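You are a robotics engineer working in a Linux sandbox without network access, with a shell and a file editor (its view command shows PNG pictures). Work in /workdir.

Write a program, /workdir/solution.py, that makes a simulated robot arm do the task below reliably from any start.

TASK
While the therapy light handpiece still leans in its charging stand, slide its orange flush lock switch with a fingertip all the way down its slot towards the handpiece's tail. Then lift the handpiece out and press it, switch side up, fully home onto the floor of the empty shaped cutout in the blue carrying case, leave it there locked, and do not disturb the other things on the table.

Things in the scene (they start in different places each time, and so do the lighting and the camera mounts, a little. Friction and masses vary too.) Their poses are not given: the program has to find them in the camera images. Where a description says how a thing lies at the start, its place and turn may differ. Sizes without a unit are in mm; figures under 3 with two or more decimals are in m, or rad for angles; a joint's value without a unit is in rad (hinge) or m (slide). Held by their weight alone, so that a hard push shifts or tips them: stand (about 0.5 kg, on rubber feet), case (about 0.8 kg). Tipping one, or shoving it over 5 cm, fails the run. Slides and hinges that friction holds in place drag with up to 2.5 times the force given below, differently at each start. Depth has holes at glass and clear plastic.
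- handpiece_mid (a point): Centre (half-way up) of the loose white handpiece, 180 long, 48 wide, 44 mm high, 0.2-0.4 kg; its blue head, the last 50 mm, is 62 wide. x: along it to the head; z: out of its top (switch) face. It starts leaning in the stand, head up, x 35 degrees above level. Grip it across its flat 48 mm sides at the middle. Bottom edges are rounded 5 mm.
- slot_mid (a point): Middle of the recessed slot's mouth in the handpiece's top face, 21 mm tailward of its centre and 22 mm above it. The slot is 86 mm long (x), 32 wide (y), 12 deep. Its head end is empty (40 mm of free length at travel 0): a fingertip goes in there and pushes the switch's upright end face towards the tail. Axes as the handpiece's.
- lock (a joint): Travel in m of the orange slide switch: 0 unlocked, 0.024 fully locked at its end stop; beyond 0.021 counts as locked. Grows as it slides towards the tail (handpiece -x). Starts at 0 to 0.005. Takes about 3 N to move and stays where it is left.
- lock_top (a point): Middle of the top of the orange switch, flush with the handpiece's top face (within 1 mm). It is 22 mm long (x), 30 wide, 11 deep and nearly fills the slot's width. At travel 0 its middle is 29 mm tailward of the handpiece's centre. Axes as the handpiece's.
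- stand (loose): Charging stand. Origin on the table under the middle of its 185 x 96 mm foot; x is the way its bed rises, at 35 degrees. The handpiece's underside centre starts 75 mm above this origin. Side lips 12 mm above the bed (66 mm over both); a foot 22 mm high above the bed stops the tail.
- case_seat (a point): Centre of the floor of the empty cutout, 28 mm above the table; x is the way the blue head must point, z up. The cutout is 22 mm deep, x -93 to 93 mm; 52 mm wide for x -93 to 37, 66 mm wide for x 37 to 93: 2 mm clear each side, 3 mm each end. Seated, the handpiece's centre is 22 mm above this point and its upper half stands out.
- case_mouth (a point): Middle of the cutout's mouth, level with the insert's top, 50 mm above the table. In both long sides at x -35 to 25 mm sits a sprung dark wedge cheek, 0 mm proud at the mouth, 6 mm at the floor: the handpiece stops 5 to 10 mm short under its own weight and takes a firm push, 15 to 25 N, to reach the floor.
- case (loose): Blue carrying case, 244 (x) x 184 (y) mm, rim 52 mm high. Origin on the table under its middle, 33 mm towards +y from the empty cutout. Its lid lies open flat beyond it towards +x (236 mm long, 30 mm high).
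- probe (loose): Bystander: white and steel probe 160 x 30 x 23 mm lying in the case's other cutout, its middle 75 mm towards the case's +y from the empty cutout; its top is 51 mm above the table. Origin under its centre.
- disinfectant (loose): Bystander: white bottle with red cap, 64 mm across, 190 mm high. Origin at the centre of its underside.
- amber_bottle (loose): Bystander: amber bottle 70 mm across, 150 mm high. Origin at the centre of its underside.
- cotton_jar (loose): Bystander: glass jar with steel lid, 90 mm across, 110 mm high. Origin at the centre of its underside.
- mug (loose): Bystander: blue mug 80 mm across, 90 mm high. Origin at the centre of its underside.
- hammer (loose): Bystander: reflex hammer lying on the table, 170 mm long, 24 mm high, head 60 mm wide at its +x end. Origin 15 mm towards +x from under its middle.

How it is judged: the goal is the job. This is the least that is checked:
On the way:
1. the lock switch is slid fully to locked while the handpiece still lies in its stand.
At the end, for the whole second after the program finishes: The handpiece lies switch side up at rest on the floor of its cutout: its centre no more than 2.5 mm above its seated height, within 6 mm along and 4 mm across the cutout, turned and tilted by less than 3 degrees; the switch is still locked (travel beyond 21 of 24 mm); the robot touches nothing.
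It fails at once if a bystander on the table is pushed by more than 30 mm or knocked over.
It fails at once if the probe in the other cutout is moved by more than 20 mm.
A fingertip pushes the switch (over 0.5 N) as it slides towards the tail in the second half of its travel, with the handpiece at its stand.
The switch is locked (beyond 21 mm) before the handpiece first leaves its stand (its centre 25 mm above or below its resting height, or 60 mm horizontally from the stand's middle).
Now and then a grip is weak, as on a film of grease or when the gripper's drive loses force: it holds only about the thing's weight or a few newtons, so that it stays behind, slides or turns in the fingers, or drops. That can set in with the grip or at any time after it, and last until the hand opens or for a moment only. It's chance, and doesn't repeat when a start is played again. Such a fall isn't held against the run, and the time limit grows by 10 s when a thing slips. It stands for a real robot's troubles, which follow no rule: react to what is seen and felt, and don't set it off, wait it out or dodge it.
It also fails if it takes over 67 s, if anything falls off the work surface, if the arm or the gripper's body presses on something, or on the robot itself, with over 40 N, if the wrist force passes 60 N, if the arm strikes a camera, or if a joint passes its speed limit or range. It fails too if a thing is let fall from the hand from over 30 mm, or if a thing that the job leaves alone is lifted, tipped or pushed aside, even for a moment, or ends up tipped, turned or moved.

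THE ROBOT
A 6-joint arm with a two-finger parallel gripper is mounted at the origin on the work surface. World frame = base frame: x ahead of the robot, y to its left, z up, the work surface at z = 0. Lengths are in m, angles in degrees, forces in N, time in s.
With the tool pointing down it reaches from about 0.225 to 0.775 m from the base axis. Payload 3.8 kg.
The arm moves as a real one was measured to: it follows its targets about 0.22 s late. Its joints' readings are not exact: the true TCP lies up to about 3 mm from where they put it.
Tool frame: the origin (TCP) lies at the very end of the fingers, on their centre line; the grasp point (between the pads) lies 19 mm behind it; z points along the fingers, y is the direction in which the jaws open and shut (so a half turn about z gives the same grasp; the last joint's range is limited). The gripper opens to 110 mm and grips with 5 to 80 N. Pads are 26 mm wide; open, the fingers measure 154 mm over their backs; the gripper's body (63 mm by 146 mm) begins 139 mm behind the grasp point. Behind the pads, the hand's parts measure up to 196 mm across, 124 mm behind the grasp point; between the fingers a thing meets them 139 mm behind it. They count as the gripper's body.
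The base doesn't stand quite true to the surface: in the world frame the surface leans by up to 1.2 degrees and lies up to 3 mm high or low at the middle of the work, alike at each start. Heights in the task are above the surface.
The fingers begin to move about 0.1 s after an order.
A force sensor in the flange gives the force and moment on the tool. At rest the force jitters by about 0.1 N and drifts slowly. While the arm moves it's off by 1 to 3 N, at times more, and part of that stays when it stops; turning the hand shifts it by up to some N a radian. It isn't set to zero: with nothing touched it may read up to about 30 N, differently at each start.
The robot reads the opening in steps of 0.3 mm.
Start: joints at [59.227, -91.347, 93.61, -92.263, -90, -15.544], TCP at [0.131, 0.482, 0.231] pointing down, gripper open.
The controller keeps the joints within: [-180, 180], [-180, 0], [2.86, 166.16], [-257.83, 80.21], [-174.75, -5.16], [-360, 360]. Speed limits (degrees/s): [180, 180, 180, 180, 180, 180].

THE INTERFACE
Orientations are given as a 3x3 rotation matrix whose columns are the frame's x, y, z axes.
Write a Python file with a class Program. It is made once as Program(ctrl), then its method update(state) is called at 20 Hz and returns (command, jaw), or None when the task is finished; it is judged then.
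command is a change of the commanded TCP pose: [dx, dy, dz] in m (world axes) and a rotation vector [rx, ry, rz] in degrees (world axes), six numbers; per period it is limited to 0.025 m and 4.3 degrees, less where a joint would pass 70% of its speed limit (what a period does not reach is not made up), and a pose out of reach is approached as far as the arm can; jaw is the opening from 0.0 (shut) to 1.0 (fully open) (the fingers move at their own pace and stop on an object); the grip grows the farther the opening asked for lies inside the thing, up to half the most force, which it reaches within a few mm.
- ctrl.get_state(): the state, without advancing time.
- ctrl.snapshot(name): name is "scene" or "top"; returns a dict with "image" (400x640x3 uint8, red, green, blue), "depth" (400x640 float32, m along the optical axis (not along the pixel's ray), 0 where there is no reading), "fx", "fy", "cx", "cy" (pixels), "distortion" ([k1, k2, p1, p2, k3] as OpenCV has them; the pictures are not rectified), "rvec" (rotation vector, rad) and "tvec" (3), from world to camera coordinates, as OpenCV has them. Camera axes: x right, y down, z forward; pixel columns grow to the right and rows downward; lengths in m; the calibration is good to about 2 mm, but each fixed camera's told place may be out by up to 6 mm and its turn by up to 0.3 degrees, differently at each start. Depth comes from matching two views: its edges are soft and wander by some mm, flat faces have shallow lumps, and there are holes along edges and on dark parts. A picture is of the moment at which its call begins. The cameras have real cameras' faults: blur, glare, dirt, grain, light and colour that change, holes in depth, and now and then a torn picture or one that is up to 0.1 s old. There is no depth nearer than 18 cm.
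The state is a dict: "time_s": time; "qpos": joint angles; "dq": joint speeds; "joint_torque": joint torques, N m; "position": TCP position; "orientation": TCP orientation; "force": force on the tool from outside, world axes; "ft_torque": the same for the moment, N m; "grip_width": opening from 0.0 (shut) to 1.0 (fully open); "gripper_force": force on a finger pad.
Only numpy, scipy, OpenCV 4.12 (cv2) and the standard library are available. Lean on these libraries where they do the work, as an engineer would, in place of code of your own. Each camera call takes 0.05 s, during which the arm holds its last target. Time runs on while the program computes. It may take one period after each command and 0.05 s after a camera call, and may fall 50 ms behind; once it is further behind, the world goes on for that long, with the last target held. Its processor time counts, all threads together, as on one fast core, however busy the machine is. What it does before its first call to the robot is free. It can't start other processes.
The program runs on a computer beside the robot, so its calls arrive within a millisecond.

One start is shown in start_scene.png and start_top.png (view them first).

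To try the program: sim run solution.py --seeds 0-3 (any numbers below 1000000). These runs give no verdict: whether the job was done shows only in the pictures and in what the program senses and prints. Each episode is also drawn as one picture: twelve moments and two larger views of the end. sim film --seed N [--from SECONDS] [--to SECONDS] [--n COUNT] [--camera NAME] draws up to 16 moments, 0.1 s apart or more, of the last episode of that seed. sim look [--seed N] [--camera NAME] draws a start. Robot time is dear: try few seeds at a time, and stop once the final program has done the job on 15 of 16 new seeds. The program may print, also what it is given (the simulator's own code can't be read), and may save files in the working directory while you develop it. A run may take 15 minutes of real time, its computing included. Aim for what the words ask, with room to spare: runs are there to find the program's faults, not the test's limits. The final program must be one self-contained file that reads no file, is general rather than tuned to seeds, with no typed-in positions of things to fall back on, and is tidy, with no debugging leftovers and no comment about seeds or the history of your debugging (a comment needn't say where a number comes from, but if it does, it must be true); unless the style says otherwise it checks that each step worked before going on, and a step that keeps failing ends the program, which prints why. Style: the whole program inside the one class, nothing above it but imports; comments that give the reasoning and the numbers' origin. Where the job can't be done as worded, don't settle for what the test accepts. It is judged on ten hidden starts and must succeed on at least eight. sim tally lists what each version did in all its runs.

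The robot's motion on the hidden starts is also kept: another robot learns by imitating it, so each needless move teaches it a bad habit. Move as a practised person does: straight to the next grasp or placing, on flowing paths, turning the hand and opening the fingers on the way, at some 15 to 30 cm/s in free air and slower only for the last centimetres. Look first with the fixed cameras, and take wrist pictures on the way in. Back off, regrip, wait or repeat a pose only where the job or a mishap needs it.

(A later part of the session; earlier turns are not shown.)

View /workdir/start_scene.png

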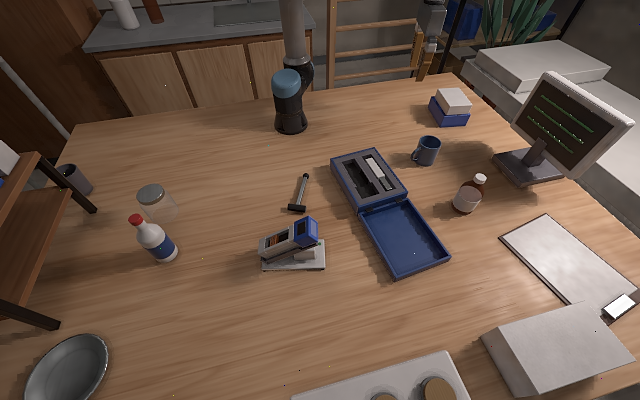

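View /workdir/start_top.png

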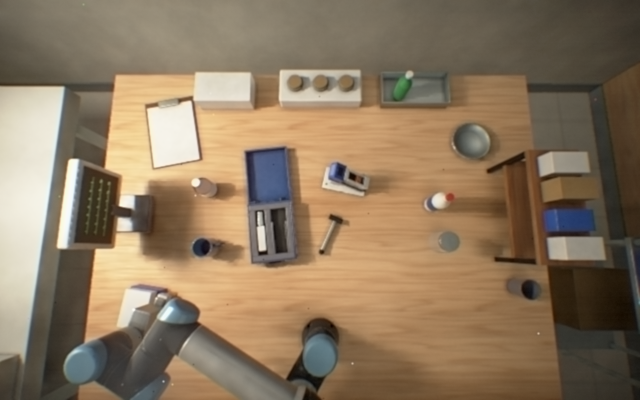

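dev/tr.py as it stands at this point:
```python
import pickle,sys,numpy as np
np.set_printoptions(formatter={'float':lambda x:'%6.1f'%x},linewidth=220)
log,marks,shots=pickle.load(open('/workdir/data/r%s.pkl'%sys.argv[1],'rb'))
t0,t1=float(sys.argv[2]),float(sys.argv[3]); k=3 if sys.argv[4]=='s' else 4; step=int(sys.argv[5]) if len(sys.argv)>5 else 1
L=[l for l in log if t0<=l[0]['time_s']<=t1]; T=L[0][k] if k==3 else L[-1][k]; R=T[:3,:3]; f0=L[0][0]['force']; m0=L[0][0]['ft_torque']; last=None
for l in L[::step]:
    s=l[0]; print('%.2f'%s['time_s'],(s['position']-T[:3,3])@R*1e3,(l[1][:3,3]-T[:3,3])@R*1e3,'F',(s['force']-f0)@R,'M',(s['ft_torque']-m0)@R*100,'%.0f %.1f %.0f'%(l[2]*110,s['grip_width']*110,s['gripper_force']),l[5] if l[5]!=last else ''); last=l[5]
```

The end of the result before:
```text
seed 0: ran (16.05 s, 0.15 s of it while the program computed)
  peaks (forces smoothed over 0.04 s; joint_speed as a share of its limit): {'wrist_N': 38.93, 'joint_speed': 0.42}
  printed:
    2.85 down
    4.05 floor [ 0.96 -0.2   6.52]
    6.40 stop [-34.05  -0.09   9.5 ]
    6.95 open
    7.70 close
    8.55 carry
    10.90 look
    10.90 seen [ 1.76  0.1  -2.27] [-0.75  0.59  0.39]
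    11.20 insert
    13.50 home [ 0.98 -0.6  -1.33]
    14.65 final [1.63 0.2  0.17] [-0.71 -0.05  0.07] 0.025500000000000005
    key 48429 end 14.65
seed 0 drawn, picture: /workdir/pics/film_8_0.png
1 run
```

```bash
cd /workdir; python3 dev/tr.py 48429 2.7 9.3 s; python3 dev/tr.py 48429 10.8 14 m
```

View /workdir/pics/film_8_0.png

```text
2.70 [  25.9   27.3   47.4] [   1.1    0.1   32.0] F [   0.0    0.0    0.0] M [   0.0    0.0    0.0] 0 0.3 0 _travel>_glide
2.75 [  18.9   19.5   46.5] [   1.0    0.0   28.3] F [  -0.2   -0.6    0.3] M [  -6.5    6.2   -2.5] 0 0.3 0 
2.80 [  13.3   13.4   44.1] [   1.0    0.0   26.0] F [  -0.9   -1.0    0.4] M [  -7.1    7.4   -1.7] 0 0.3 0 
2.85 [   9.2    8.9   40.7] [   1.0    0.0   25.0] F [  -0.6   -0.3    1.2] M [  -3.6    4.9   -1.8] 0 0.3 0 
2.90 [   6.4    5.9   37.1] [   1.0    0.0   24.0] F [  -0.2   -0.5    0.6] M [  -0.7    1.1   -1.4] 0 0.3 0 
2.95 [   4.4    3.9   33.8] [   1.0    0.0   23.0] F [   0.5   -0.1    0.3] M [   3.4   -2.8   -1.2] 0 0.3 0 
3.00 [   3.2    2.5   31.0] [   1.0    0.0   22.0] F [  -0.3    0.4    0.7] M [   4.8   -3.1   -1.4] 0 0.3 0 
3.05 [   2.4    1.6   28.7] [   1.0    0.0   21.0] F [   0.3    0.0    0.6] M [   5.8   -6.5   -1.4] 0 0.3 0 
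3.10 [   1.9    1.1   26.9] [   1.0    0.0   20.0] F [   0.8    0.0    0.2] M [   6.9   -6.5   -1.4] 0 0.3 0 
3.15 [   1.6    0.7   25.3] [   1.0    0.0   19.0] F [  -0.0    0.3    0.2] M [  10.1   -6.1   -1.0] 0 0.3 0 
3.20 [   1.4    0.4   23.9] [   1.0    0.0   18.0] F [   0.2    0.7    0.7] M [   9.7   -7.2   -2.6] 0 0.3 0 
3.25 [   1.2    0.3   22.7] [   1.0    0.0   17.0] F [   0.5    0.3    0.9] M [   8.9   -8.8   -1.7] 0 0.3 0 
3.30 [   1.1    0.2   21.5] [   1.0    0.0   16.0] F [   0.4    0.5    0.5] M [  10.8   -7.6   -1.9] 0 0.3 0 
3.35 [   1.1    0.1   20.4] [   1.0    0.0   15.0] F [   0.4    0.6    1.0] M [  10.0   -7.1   -1.1] 0 0.3 0 
3.40 [   1.0    0.1   19.4] [   1.0    0.0   14.0] F [   0.5    0.7    0.8] M [  11.6   -9.2   -2.5] 0 0.3 0 
3.45 [   1.0    0.0   18.3] [   1.0    0.0   13.0] F [   0.6    0.7    0.7] M [  10.4   -7.8   -2.4] 0 0.3 0 
3.50 [   1.0    0.0   17.3] [   1.0    0.0   12.0] F [   0.8    0.5    0.3] M [  11.2   -9.2   -2.7] 0 0.3 0 
3.55 [   1.0    0.0   16.3] [   1.0    0.0   11.0] F [   0.3    0.5    0.5] M [  11.5   -9.8   -1.5] 0 0.3 0 
3.60 [   1.0    0.0   15.3] [   1.0    0.0   10.0] F [   0.3    0.8    0.2] M [  10.8   -8.0   -2.6] 0 0.3 0 
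3.65 [   1.0   -0.0   14.3] [   1.0    0.0    9.0] F [   0.3    0.6    0.4] M [  10.2   -6.4   -2.4] 0 0.3 0 
3.70 [   1.0   -0.0   13.3] [   1.0    0.0    8.0] F [   0.4    0.5    0.6] M [  10.5   -9.3   -2.7] 0 0.3 0 
3.75 [   1.0   -0.0   12.3] [   1.0    0.0    7.0] F [   0.2    0.4    0.1] M [   9.7   -7.6   -2.2] 0 0.3 0 
3.80 [   1.0   -0.0   11.3] [   1.0    0.0    6.0] F [   0.3    0.4    0.7] M [  10.3   -7.6   -1.1] 0 0.3 0 
3.85 [   1.0   -0.0   10.3] [   1.0    0.0    5.0] F [   0.4    0.4    0.8] M [  10.0   -9.4   -1.7] 0 0.3 0 
3.90 [   1.0   -0.0    9.3] [   1.0    0.0    4.0] F [  -0.1    0.3    0.6] M [   9.7   -8.5   -2.2] 0 0.3 0 
3.95 [   1.0   -0.0    8.3] [   1.0    0.0    3.0] F [   0.5    0.6    0.4] M [  11.2   -9.3   -2.1] 0 0.3 0 
4.00 [   1.0   -0.0    7.3] [   1.0    0.0    2.0] F [   0.8    1.2    2.0] M [  15.6  -12.0   -0.2] 0 0.3 1 
4.05 [   1.0   -0.2    6.5] [   1.0    0.0    9.5] F [   1.3    3.5   13.1] M [ 112.7  -37.8   -1.8] 0 0.3 6 
4.10 [   0.9   -0.4    6.0] [  -0.2    0.0    9.5] F [   2.1    7.3   23.8] M [ 241.2  -71.2   -1.1] 0 0.3 12 
4.15 [   1.1   -0.5    5.9] [  -1.5   -0.0    9.5] F [   3.8    6.5   21.7] M [ 209.7 -111.7   -1.2] 0 0.3 11 
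4.20 [   1.0   -0.5    6.5] [  -2.7   -0.0    9.5] F [   2.9    3.7   11.3] M [ 123.6  -85.8   -2.1] 0 0.3 5 
4.25 [   0.8   -0.3    7.2] [  -4.0   -0.0    9.5] F [   2.3    0.4    2.6] M [  18.0  -62.0   -2.3] 0 0.3 1 
4.30 [   0.1   -0.1    7.7] [  -5.2   -0.0    9.5] F [   0.5    0.2    0.2] M [  11.1   -9.4   -0.6] 0 0.3 0 
4.35 [  -0.8   -0.1    8.2] [  -6.5   -0.0    9.5] F [   0.1    0.5    0.1] M [  10.8   -9.4   -2.5] 0 0.3 0 
4.40 [  -1.7   -0.0    8.7] [  -7.7   -0.0    9.5] F [   0.7    0.9    0.1] M [  11.0   -9.0   -2.3] 0 0.3 0 
4.45 [  -2.8   -0.0    9.0] [  -9.0   -0.0    9.5] F [   0.7    0.3   -0.2] M [  10.4   -9.6   -2.2] 0 0.3 0 
4.50 [  -3.9   -0.0    9.2] [ -10.2   -0.0    9.5] F [   0.8    0.2    0.3] M [   9.8   -9.8   -1.3] 0 0.3 0 
4.55 [  -5.1   -0.0    9.3] [ -11.5   -0.0    9.5] F [   1.1    0.2    0.0] M [  10.9  -10.4   -2.1] 0 0.3 0 
4.60 [  -6.3   -0.0    9.4] [ -12.7   -0.0    9.5] F [   1.0    0.3    0.1] M [  10.8   -9.4   -2.2] 0 0.3 0 
4.65 [  -7.5   -0.0    9.4] [ -14.0   -0.0    9.5] F [   0.8    0.4    0.0] M [  11.3  -10.8   -1.0] 0 0.3 0 
4.70 [  -8.7   -0.0    9.5] [ -15.2   -0.0    9.5] F [   1.0    0.7    0.4] M [  11.6  -10.8   -2.0] 0 0.3 0 
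4.75 [  -9.9   -0.0    9.5] [ -16.5   -0.0    9.5] F [   0.6    0.5    0.7] M [  10.3   -9.3   -1.8] 0 0.3 0 
4.80 [ -11.2   -0.0    9.5] [ -17.7   -0.0    9.5] F [   0.6    0.5   -0.0] M [  11.3   -9.3   -1.7] 0 0.3 0 
4.85 [ -12.4   -0.0    9.5] [ -19.0   -0.0    9.5] F [   0.3    0.3    0.3] M [   9.9   -9.1   -1.8] 0 0.3 0 
4.90 [ -13.7   -0.0    9.5] [ -20.2   -0.0    9.5] F [   0.8    0.3    0.1] M [  11.1  -10.0   -2.5] 0 0.3 0 
4.95 [ -14.6   -0.1    9.5] [ -21.5   -0.0    9.5] F [   7.3    1.2    0.8] M [  38.8 -215.7   -1.9] 0 0.3 3 
5.00 [ -15.5   -0.1    9.5] [ -22.7   -0.0    9.5] F [   6.8    1.5    1.4] M [  45.6 -211.3   -1.9] 0 0.3 3 
5.05 [ -16.7   -0.1    9.5] [ -24.0   -0.0    9.5] F [   6.8    1.6    1.5] M [  44.0 -211.6   -2.5] 0 0.3 3 
5.10 [ -18.0   -0.1    9.5] [ -24.5   -0.0    9.5] F [   6.7    1.8    1.2] M [  45.8 -211.8   -3.7] 0 0.3 3 
5.15 [ -19.2   -0.1    9.5] [ -25.0   -0.0    9.5] F [   6.5    2.2    1.3] M [  46.8 -211.4   -2.4] 0 0.3 3 
5.20 [ -20.4   -0.1    9.5] [ -25.5   -0.0    9.5] F [   6.3    1.8    1.5] M [  46.3 -208.4   -2.6] 0 0.3 3 
5.25 [ -21.5   -0.1    9.5] [ -26.0   -0.0    9.5] F [   6.2    1.7    2.1] M [  46.6 -206.2   -4.0] 0 0.3 3 
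5.30 [ -22.4   -0.1    9.5] [ -26.5   -0.0    9.5] F [   6.6    1.2    1.3] M [  46.7 -207.7   -1.6] 0 0.3 3 
5.35 [ -23.2   -0.1    9.5] [ -27.0   -0.0    9.5] F [   7.3    1.4    1.7] M [  46.0 -206.8   -1.5] 0 0.3 3 
5.40 [ -23.8   -0.1    9.5] [ -27.5   -0.0    9.5] F [   6.8    1.7    1.1] M [  47.1 -207.4   -3.4] 0 0.3 3 
5.45 [ -24.5   -0.1    9.5] [ -28.0   -0.0    9.5] F [   6.8    1.6    1.8] M [  47.3 -206.5   -2.8] 0 0.3 3 
5.50 [ -25.0   -0.1    9.5] [ -28.5   -0.0    9.5] F [   6.4    1.8    1.5] M [  47.0 -206.4   -2.9] 0 0.3 3 
5.55 [ -25.6   -0.1    9.5] [ -29.0   -0.0    9.5] F [   6.9    1.4    2.0] M [  47.0 -206.8   -3.7] 0 0.3 3 
5.60 [ -26.1   -0.1    9.5] [ -29.5   -0.0    9.5] F [   6.5    1.8    1.7] M [  46.7 -206.4   -2.1] 0 0.3 3 
5.65 [ -26.6   -0.1    9.5] [ -30.0   -0.0    9.5] F [   6.9    1.9    1.7] M [  48.6 -207.3   -1.9] 0 0.3 3 
5.70 [ -27.2   -0.1    9.5] [ -30.5   -0.0    9.5] F [   6.7    1.7    1.6] M [  47.7 -205.8   -2.2] 0 0.3 3 
5.75 [ -27.7   -0.1    9.5] [ -31.0   -0.0    9.5] F [   6.6    1.3    1.7] M [  47.6 -206.5   -1.7] 0 0.3 3 
5.80 [ -28.2   -0.1    9.5] [ -31.5   -0.0    9.5] F [   6.8    1.5    1.5] M [  46.8 -207.8   -3.1] 0 0.3 3 
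5.85 [ -28.7   -0.1    9.5] [ -32.0   -0.0    9.5] F [   6.7    1.4    1.5] M [  46.1 -205.9   -1.2] 0 0.3 3 
5.90 [ -29.2   -0.1    9.5] [ -32.5   -0.0    9.5] F [   6.7    1.4    1.9] M [  46.3 -207.6   -2.5] 0 0.3 3 
5.95 [ -29.7   -0.1    9.5] [ -33.0   -0.0    9.5] F [   6.6    1.1    1.7] M [  46.2 -206.5   -2.2] 0 0.3 3 
6.00 [ -30.2   -0.1    9.5] [ -33.5   -0.0    9.5] F [   7.0    1.0    1.7] M [  46.3 -207.4   -2.3] 0 0.3 3 
6.05 [ -30.7   -0.1    9.5] [ -34.0   -0.0    9.5] F [   6.8    1.6    1.8] M [  47.3 -206.5   -2.5] 0 0.3 3 
6.10 [ -31.2   -0.1    9.5] [ -34.5   -0.0    9.5] F [   7.2    1.4    1.4] M [  47.5 -207.4   -2.0] 0 0.3 3 
6.15 [ -31.7   -0.1    9.5] [ -35.0   -0.0    9.5] F [   6.8    1.3    1.5] M [  47.2 -208.0   -2.5] 0 0.3 3 
6.20 [ -32.2   -0.1    9.5] [ -35.5   -0.0    9.5] F [   6.9    1.4    1.7] M [  47.7 -206.8   -1.9] 0 0.3 3 
6.25 [ -32.7   -0.1    9.5] [ -36.0   -0.0    9.5] F [   6.7    1.6    1.7] M [  47.5 -206.9   -3.0] 0 0.3 3 
6.30 [ -33.2   -0.1    9.5] [ -36.5   -0.0    9.5] F [   6.6    1.7    1.7] M [  47.8 -206.8   -2.4] 0 0.3 3 
6.35 [ -33.7   -0.1    9.5] [ -37.0   -0.0    9.5] F [   7.0    1.5    1.8] M [  48.7 -207.4   -1.5] 0 0.3 3 
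6.40 [ -34.0   -0.1    9.5] [ -33.0    0.0    9.5] F [   9.8    1.8    2.2] M [  60.1 -310.4   -2.3] 0 0.3 5 
6.45 [ -34.2   -0.1    9.5] [ -32.9   -0.0   10.2] F [  12.6    2.4    2.8] M [  74.9 -398.7   -3.1] 0 0.3 6 _glide
6.50 [ -34.2   -0.1    9.5] [ -32.4    0.0   12.4] F [  12.7    2.4    3.1] M [  79.7 -400.7   -2.5] 0 0.3 6 
6.55 [ -33.9   -0.1    9.5] [ -30.9    0.0   15.8] F [   9.1    2.0    1.8] M [  60.2 -289.9   -3.8] 0 0.3 4 
6.60 [ -33.7    0.0    9.7] [ -27.9   -0.0   19.9] F [   5.1    0.7   -1.9] M [  19.7 -156.6   -1.8] 0 0.3 2 
6.65 [ -33.4    0.1   10.5] [ -22.7   -0.0   23.9] F [   0.9    0.2   -0.8] M [  10.9  -25.1   -0.6] 0 0.3 0 
6.70 [ -32.8    0.1   12.1] [ -16.6    0.0   26.5] F [   0.3   -0.2   -0.4] M [  10.7   -1.9   -0.5] 0 0.3 0 
6.75 [ -31.3    0.1   14.2] [ -11.6   -0.0   27.7] F [  -0.1    0.4   -0.2] M [  10.5    0.8   -3.0] 0 0.3 0 
6.80 [ -28.8    0.0   17.0] [  -8.0   -0.0   28.2] F [  -0.5    0.8   -0.1] M [  11.1    3.9   -2.4] 0 0.3 0 
6.85 [ -25.4   -0.1   19.7] [  -5.8   -0.0   28.5] F [   0.0   -0.3    0.6] M [  10.5   -2.2   -2.8] 0 0.3 0 
6.90 [ -21.5   -0.1   22.2] [  -5.0   -0.0   28.5] F [   0.6    0.8    1.6] M [  11.0   -7.3   -1.6] 0 0.3 0 
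6.95 [ -17.5   -0.2   24.2] [  -5.0   -0.0   28.5] F [   0.5    0.8    0.8] M [  11.7  -10.8   -2.8] 72 0.3 0 _hold
7.00 [ -14.0   -0.2   25.6] [  -5.0   -0.0   28.5] F [   0.7    0.5    0.2] M [  10.1  -14.1   -1.5] 72 0.3 0 
7.05 [ -11.1   -0.2   26.6] [  -5.0   -0.0   28.5] F [   0.4    0.4    0.8] M [  10.3  -16.3   -1.8] 72 0.3 0 
7.10 [  -9.1   -0.1   27.3] [  -5.0   -0.0   27.8] F [   1.0    0.5    0.3] M [  11.4  -15.8   -1.7] 72 9.5 0 _glide
7.15 [  -7.7   -0.1   27.7] [  -5.0   -0.0   25.8] F [   0.7    0.5    0.4] M [  10.6  -13.6   -1.6] 72 26.1 0 
7.20 [  -6.8   -0.1   28.0] [  -5.0    0.0   22.3] F [   0.5    0.4   -0.0] M [  10.9  -12.2   -1.7] 72 45.8 0 
7.25 [  -6.2   -0.1   27.9] [  -5.0    0.0   17.5] F [   0.0    0.4    0.0] M [  10.8   -9.2   -2.7] 72 62.4 0 
7.30 [  -5.8   -0.1   27.3] [  -5.0    0.0   11.6] F [  -0.0    0.3    0.6] M [  10.0   -6.9   -2.6] 72 68.6 0 
7.35 [  -5.5   -0.2   25.8] [  -5.0   -0.0    6.7] F [   0.6    0.0    1.2] M [   8.8   -8.1   -1.9] 72 70.7 0 
7.40 [  -5.4   -0.1   23.4] [  -5.0    0.0    3.3] F [   0.6    0.4    1.5] M [   8.3   -8.1   -1.2] 72 71.7 0 
7.45 [  -5.3   -0.2   20.1] [  -5.0    0.0    1.2] F [   0.5    0.3    0.8] M [   7.7   -7.2   -2.7] 72 72.0 0 
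7.50 [  -5.2   -0.2   16.2] [  -5.0    0.0    0.5] F [   0.7    0.3    0.8] M [   9.0  -10.6   -1.2] 72 72.0 0 
7.55 [  -5.2   -0.1   12.4] [  -5.0    0.0    0.5] F [   0.7    0.1    0.2] M [  10.2   -9.1   -2.4] 72 72.0 0 _hold
7.60 [  -5.1   -0.0    9.0] [  -5.0    0.0    0.5] F [   0.4    0.3   -0.1] M [   9.3   -8.2   -2.0] 72 72.0 0 
7.65 [  -5.1    0.0    6.3] [  -5.0    0.0    0.5] F [   0.2    0.6    0.3] M [   9.1   -8.3   -1.7] 72 72.0 0 
7.70 [  -5.1   -0.0    4.4] [  -5.0    0.0    0.5] F [   0.5    0.4    0.0] M [   9.3   -8.4   -2.2] 60 72.0 0 
7.75 [  -5.1    0.0    3.0] [  -5.0    0.0    0.5] F [   0.5    0.6    0.1] M [  10.2   -8.7   -1.2] 58 72.0 0 
7.80 [  -5.1    0.0    2.1] [  -5.0    0.0    0.5] F [   0.7    0.1    0.1] M [  10.3  -10.2   -1.7] 56 72.0 0 
7.85 [  -5.1    0.0    1.6] [  -5.0    0.0    0.5] F [   0.4    0.3    0.5] M [   8.9   -8.2   -1.6] 54 65.2 0 
7.90 [  -5.1    0.0    1.2] [  -5.0    0.0    0.5] F [   0.7    0.4    0.4] M [   9.5   -9.4   -1.7] 52 60.6 0 
7.95 [  -5.1    0.0    0.9] [  -5.0    0.0    0.5] F [   0.6    0.2    0.5] M [  11.5   -9.0   -2.4] 50 57.5 0 
8.00 [  -5.0    0.0    0.8] [  -5.0    0.0    0.5] F [   0.6    0.4    0.6] M [   8.9   -8.7   -0.8] 48 55.4 0 
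8.05 [  -5.0    0.0    0.7] [  -5.0    0.0    0.5] F [   0.6    0.2    0.3] M [   8.6   -9.1   -1.3] 46 53.2 0 
8.10 [  -5.0    0.0    0.6] [  -5.0    0.0    0.5] F [   0.9    0.0    0.5] M [  10.0  -10.7   -1.7] 44 51.1 0 
8.15 [  -5.0    0.0    0.6] [  -5.0    0.0    0.5] F [   0.8    0.3    0.6] M [   9.4   -9.8   -1.5] 42 49.2 0 
8.20 [  -5.0    0.0    0.6] [  -5.0    0.0    0.5] F [   0.6    0.7    1.4] M [  28.9  -14.5    0.6] 30 47.1 7 
8.25 [  -5.1    0.0    0.6] [  -5.0    0.0    0.5] F [   0.8    1.0    1.8] M [  35.7  -14.9    4.1] 30 45.5 40 _hold
8.30 [  -5.0    0.0    0.6] [  -5.0    0.0    0.5] F [   0.6    1.1    1.5] M [  40.8  -14.7    2.5] 30 45.5 40 
8.35 [  -5.1    0.0    0.6] [  -5.0    0.0    0.5] F [   0.8    1.4    2.0] M [  42.3  -14.7    3.4] 30 45.5 40 
8.40 [  -5.0    0.0    0.6] [  -5.0    0.0    0.5] F [   0.5    1.3    1.8] M [  43.6  -15.1    3.7] 30 45.5 40 
8.45 [  -5.0    0.0    0.5] [  -5.0    0.0    0.5] F [   1.0    1.2    1.9] M [  43.9  -15.6    3.6] 30 45.5 40 
8.50 [  -5.0    0.0    0.5] [  -5.0    0.0    0.5] F [   0.8    1.1    1.7] M [  44.9  -15.2    3.8] 30 45.5 40 
8.55 [  -5.0    0.0    0.5] [  -4.8   -0.0    1.4] F [   0.7    1.5    1.8] M [  45.3  -14.9    5.2] 30 45.5 40 _travel>_glide
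8.60 [  -5.0    0.0    0.6] [  -4.2   -0.0    3.4] F [   0.8    1.3    2.0] M [  44.3  -16.2    4.6] 30 45.5 40 
8.65 [  -5.1    0.0    0.6] [  -3.1   -0.0    6.9] F [  -0.2    0.2   -0.6] M [   6.2    5.5    5.0] 30 45.5 40 
8.70 [  -5.0    0.2    0.8] [  -1.9   -0.0   11.8] F [  -0.9    0.0   -3.1] M [   6.5   38.2   -0.0] 30 45.5 40 
8.75 [  -4.9    0.3    1.4] [  -1.0   -0.0   18.4] F [  -2.0    0.1   -3.5] M [   9.9   77.4   -1.9] 30 45.5 40 
8.80 [  -4.5    0.4    2.9] [  -1.5   -0.0   26.4] F [  -2.1    0.1   -3.9] M [  10.1   76.4   -1.0] 30 45.5 40 
8.85 [  -3.9    0.4    5.5] [  -4.4   -0.1   35.5] F [  -1.9    0.7   -4.5] M [  10.4   71.6   -1.5] 30 45.5 40 
8.90 [  -3.2    0.3    9.2] [  -9.6   -0.2   45.2] F [  -2.2    0.6   -4.2] M [  10.8   66.9   -1.8] 30 45.5 40 
8.95 [  -2.9    0.3   14.2] [ -16.9   -0.3   55.3] F [  -1.9    1.6   -4.1] M [  11.6   59.9   -2.2] 30 45.5 40 
9.00 [  -3.5    0.1   20.4] [ -25.8   -0.4   65.8] F [  -1.1    0.5   -3.4] M [   9.8   50.4   -1.0] 30 45.5 40 
9.05 [  -5.4   -0.1   27.7] [ -34.8   -0.5   75.2] F [  -1.2    0.8   -3.6] M [   9.7   48.3   -0.7] 30 45.5 40 
9.10 [  -8.9   -0.3   35.9] [ -43.0   -0.6   83.2] F [  -1.0    0.3   -4.0] M [   9.9   45.5   -3.3] 30 45.5 40 
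9.15 [ -13.9   -0.6   44.8] [ -50.7   -0.7   90.3] F [  -0.7   -0.9   -3.4] M [  10.2   46.2   -4.1] 30 45.5 40 
9.20 [ -20.1   -0.8   53.8] [ -58.1   -0.8   96.8] F [  -2.2   -0.9   -3.4] M [  13.1   48.4   -5.4] 30 45.5 40 
9.25 [ -27.1   -0.9   62.7] [ -65.2   -0.8  102.9] F [  -1.6   -1.2   -3.0] M [  18.4   49.0   -7.8] 30 45.5 40 
9.30 [ -34.3   -1.0   71.0] [ -72.1   -0.9  108.6] F [  -2.4   -1.2   -3.6] M [  22.6   43.1  -11.3] 30 45.5 40 
10.80 [   1.6    0.9   37.3] [   1.8    0.1   35.7] F [   0.0    0.0    0.0] M [   0.0    0.0    0.0] 30 45.5 40 _hold
10.85 [   1.5    0.7   36.6] [   1.8    0.1   35.7] F [   0.1    0.2    0.1] M [   0.5   -0.7    0.2] 30 45.5 40 
10.90 [   1.5    0.5   36.2] [   1.6    0.1   35.2] F [   0.5    0.4    0.4] M [   2.5   -1.2    0.7] 30 45.5 40 _glide
11.05 [   1.5    0.3   35.6] [   1.1    0.1   33.6] F [   0.5    0.4    0.2] M [   2.5   -1.2    0.8] 30 45.5 40 
11.10 [   1.5    0.3   35.5] [   0.4    0.0   31.4] F [   0.3   -0.0    0.2] M [   3.5   -1.3    1.5] 30 45.5 40 
11.15 [   1.5    0.3   35.2] [   0.0   -0.0   30.0] F [   0.2    0.3    0.1] M [   3.3   -2.4    1.5] 30 45.5 40 
11.20 [   1.3    0.2   34.7] [   0.0   -0.0   29.0] F [   0.3    0.4    0.3] M [   2.1   -2.7    2.1] 30 45.5 40 
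11.25 [   1.0    0.2   33.7] [   0.0   -0.0   28.0] F [   0.3    0.2    0.3] M [   1.4   -1.2    0.1] 30 45.5 40 
11.30 [   0.7    0.2   32.5] [   0.0   -0.0   27.0] F [  -0.1   -0.0    0.4] M [   3.3    1.1    0.4] 30 45.5 40 
11.35 [   0.4    0.2   31.3] [   0.0    0.0   26.0] F [  -0.1    0.3    0.1] M [   2.4    1.3   -0.0] 30 45.5 40 
11.40 [   0.2    0.2   30.2] [   0.0    0.0   25.0] F [   0.2    0.0    0.3] M [   3.1    0.1    2.2] 30 45.5 40 
11.45 [   0.0    0.2   29.1] [   0.0    0.0   24.0] F [   0.2    0.1   -0.1] M [   1.3    0.8    1.1] 30 45.5 40 
11.50 [  -0.1    0.2   28.0] [  -0.0    0.0   23.0] F [   0.2    0.2   -0.4] M [   3.4   -1.1    1.8] 30 45.5 40 
11.55 [  -0.1    0.2   27.0] [  -0.0    0.0   22.0] F [   0.6    0.4    0.3] M [   2.3    0.7    1.5] 30 45.5 40 
11.60 [  -0.2    0.2   26.0] [  -0.0    0.0   21.0] F [   0.1    0.2    0.4] M [   1.6   -0.7    0.8] 30 45.5 40 
11.65 [  -0.2    0.2   24.9] [  -0.0    0.0   20.0] F [   0.4    0.3    0.7] M [   2.0   -0.3    1.1] 30 45.5 40 
11.70 [  -0.2    0.2   23.9] [  -0.0    0.0   19.0] F [   0.3   -0.1    0.2] M [   1.5   -0.9    0.4] 30 45.5 40 
11.75 [  -0.2    0.2   22.9] [  -0.0    0.0   18.0] F [   0.5   -0.4    0.4] M [   1.9   -0.9    1.4] 30 45.5 40 
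11.80 [  -0.2    0.2   21.9] [  -0.0    0.0   17.0] F [   0.7    0.2    0.4] M [   2.5   -1.6    0.7] 30 45.5 40 
11.85 [  -0.2    0.2   20.9] [  -0.0    0.0   16.0] F [   0.2   -0.2    0.4] M [   2.4   -2.5    0.1] 30 45.5 40 
11.90 [  -0.2    0.2   19.9] [  -0.0    0.0   15.0] F [   0.8   -0.1    0.1] M [   1.9   -2.1    2.7] 30 45.5 40 
11.95 [  -0.2    0.2   18.9] [  -0.0    0.0   14.0] F [   1.0   -0.1   -0.1] M [   1.4   -3.4    0.6] 30 45.5 40 
12.00 [  -0.2    0.2   17.9] [  -0.0    0.0   13.0] F [   0.5   -0.1    0.1] M [   1.4   -0.6    1.6] 30 45.5 40 
12.05 [  -0.2    0.2   16.9] [  -0.0    0.0   12.0] F [   0.1    0.1   -0.1] M [   2.1   -1.1    0.6] 30 45.5 40 
12.10 [  -0.2    0.2   15.9] [  -0.0    0.0   11.0] F [   0.3   -0.1    0.0] M [   1.5   -0.9    0.9] 30 45.5 40 
12.15 [  -0.2    0.2   14.9] [  -0.0    0.0   10.0] F [   0.7   -0.1    0.4] M [  -2.9   -1.7    2.1] 30 45.5 40 
12.20 [  -0.2    0.0   14.0] [  -0.0    0.0    9.0] F [   0.4   -1.4    1.7] M [ -45.6    1.0    0.5] 30 45.5 40 
12.25 [  -0.1   -0.1   13.1] [  -0.0    0.0    8.6] F [  -0.9    0.7    8.3] M [   9.1   45.2    3.1] 30 45.5 40 
12.30 [   0.0   -0.1   12.4] [  -0.0    0.0    8.2] F [  -1.3    0.9    9.2] M [  19.0   47.1    1.4] 30 45.5 40 
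12.35 [   0.1   -0.2   11.6] [  -0.0    0.0    7.8] F [  -0.8    1.1   10.9] M [  26.5   47.5    1.0] 30 45.5 40 
12.40 [   0.2   -0.2   10.9] [  -0.0    0.0    7.4] F [  -1.5    1.3   12.4] M [  33.9   49.6    2.0] 30 45.5 40 
12.45 [   0.3   -0.2   10.3] [  -0.0    0.0    7.0] F [  -1.4    1.3   13.6] M [  41.1   51.8    2.0] 30 45.5 40 
12.50 [   0.4   -0.2    9.8] [  -0.0    0.0    6.6] F [  -0.8    1.5   14.7] M [  46.0   53.8    0.5] 30 45.5 40 
12.55 [   0.4   -0.3    9.3] [  -0.0    0.0    6.2] F [  -1.1    1.7   15.7] M [  52.8   58.8    1.4] 30 45.5 40 
12.60 [   0.5   -0.3    8.9] [  -0.0    0.0    5.8] F [  -0.8    1.9   16.9] M [  58.7   59.8    2.0] 30 45.5 40 
12.65 [   0.5   -0.3    8.5] [  -0.0    0.0    5.4] F [  -1.2    2.1   17.5] M [  63.3   64.6    1.1] 30 45.5 40 
12.70 [   0.6   -0.3    8.2] [  -0.0    0.0    5.0] F [  -1.3    2.0   17.9] M [  68.0   66.9    0.1] 30 45.5 40 
12.75 [   0.6   -0.3    7.8] [  -0.0    0.0    4.6] F [  -1.7    2.0   18.9] M [  68.0   69.0    1.3] 30 45.5 40 
12.80 [   0.6   -0.4    7.4] [  -0.0    0.0    4.2] F [  -1.1    2.5   19.0] M [  73.5   60.7    1.3] 30 45.5 40 
12.85 [   0.7   -0.4    7.1] [  -0.0    0.0    3.8] F [  -1.5    2.5   20.4] M [  77.7   66.8    2.1] 30 45.5 40 
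12.90 [   0.7   -0.4    6.7] [  -0.0    0.0    3.4] F [  -1.1    2.4   20.5] M [  76.9   61.1    2.6] 30 45.5 40 
12.95 [   0.8   -0.4    6.4] [  -0.0    0.0    3.0] F [  -1.7    2.5   21.7] M [  87.2   67.4    3.2] 30 45.5 40 
13.00 [   0.8   -0.4    6.0] [  -0.0    0.0    2.6] F [  -1.2    2.5   22.6] M [  89.9   64.5    3.2] 30 45.5 40 
13.05 [   0.9   -0.4    5.7] [  -0.0    0.0    2.2] F [  -1.0    2.4   22.2] M [  86.9   55.1    3.1] 30 45.5 40 
13.10 [   0.9   -0.5    5.4] [   0.0    0.0    1.8] F [  -1.2    3.1   23.0] M [  99.0   64.5    3.7] 30 45.5 40 
13.15 [   0.9   -0.5    5.0] [   0.0    0.0    1.4] F [  -0.5    2.4   22.5] M [  88.0   49.4    4.6] 30 45.5 40 
13.20 [   1.0   -0.5    4.6] [   0.0    0.0    1.0] F [  -1.2    3.0   24.9] M [  94.0   59.0    3.3] 30 45.5 40 
13.25 [   1.0   -0.5    4.3] [   0.0    0.0    0.6] F [  -2.5    3.0   25.8] M [ 105.7   91.4    4.8] 30 45.5 40 
13.30 [   1.0   -0.5    3.9] [   0.0    0.0    0.2] F [  -3.0    3.2   26.2] M [ 121.1  103.5    8.3] 30 45.5 40 
13.35 [   1.0   -0.5    3.6] [   0.0    0.0   -0.2] F [  -4.3    3.6   28.8] M [ 126.6  138.0    7.5] 30 45.5 40 
13.40 [   1.0   -0.5    3.3] [   0.0    0.0   -0.6] F [  -5.1    3.9   29.1] M [ 133.0  160.0    8.9] 30 45.5 40 
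13.45 [   1.0   -0.6    3.0] [   0.0    0.0   -1.0] F [  -6.0    4.8   32.2] M [ 152.2  183.4    8.7] 30 45.5 40 
13.50 [   1.0   -0.6    2.7] [   0.0    0.0    0.5] F [  -7.2    5.1   35.1] M [ 165.9  220.1    8.0] 30 45.5 40 
13.55 [   1.0   -0.6    2.5] [   0.0    0.0    0.5] F [  -9.1    7.0   40.9] M [ 228.0  296.2    8.5] 72 45.5 40 _hold
13.60 [   1.0   -0.6    2.4] [   0.0    0.0    0.5] F [ -10.0    7.2   42.7] M [ 242.4  322.4    7.7] 72 45.5 40 
13.65 [   1.0   -0.6    2.4] [   0.0    0.0    0.5] F [  -8.7    6.6   39.1] M [ 214.2  283.2    7.3] 72 45.5 40 
13.70 [   0.6   -0.3    1.6] [   0.0    0.0    0.5] F [   0.2   -0.0    3.3] M [   2.6    2.6    0.1] 72 54.8 0 
13.75 [   0.1   -0.0    0.7] [   0.0    0.0    1.2] F [   0.3    0.2    3.7] M [   4.6   -1.7    1.3] 72 65.8 0 _glide
13.80 [   0.0   -0.0    0.5] [   0.0    0.0    3.4] F [   0.4    0.0    4.1] M [   4.6   -4.0    2.4] 72 69.8 0 
13.85 [   0.0    0.0    0.5] [   0.0    0.0    6.9] F [   0.6    0.2    4.1] M [   5.6   -2.9    2.4] 72 71.4 0 
13.90 [  -0.1    0.0    0.7] [   0.0    0.0   11.9] F [   0.3    0.1    3.9] M [   3.5   -3.5    0.8] 72 71.7 0 
13.95 [  -0.1    0.0    1.5] [   0.0    0.0   18.4] F [  -0.3    0.3    3.6] M [   4.4   -1.7    0.7] 72 72.0 0 
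14.00 [  -0.1    0.0    3.1] [   0.0    0.0   26.2] F [   0.5    0.5    3.4] M [   3.6   -2.7    1.2] 72 72.0 0
```

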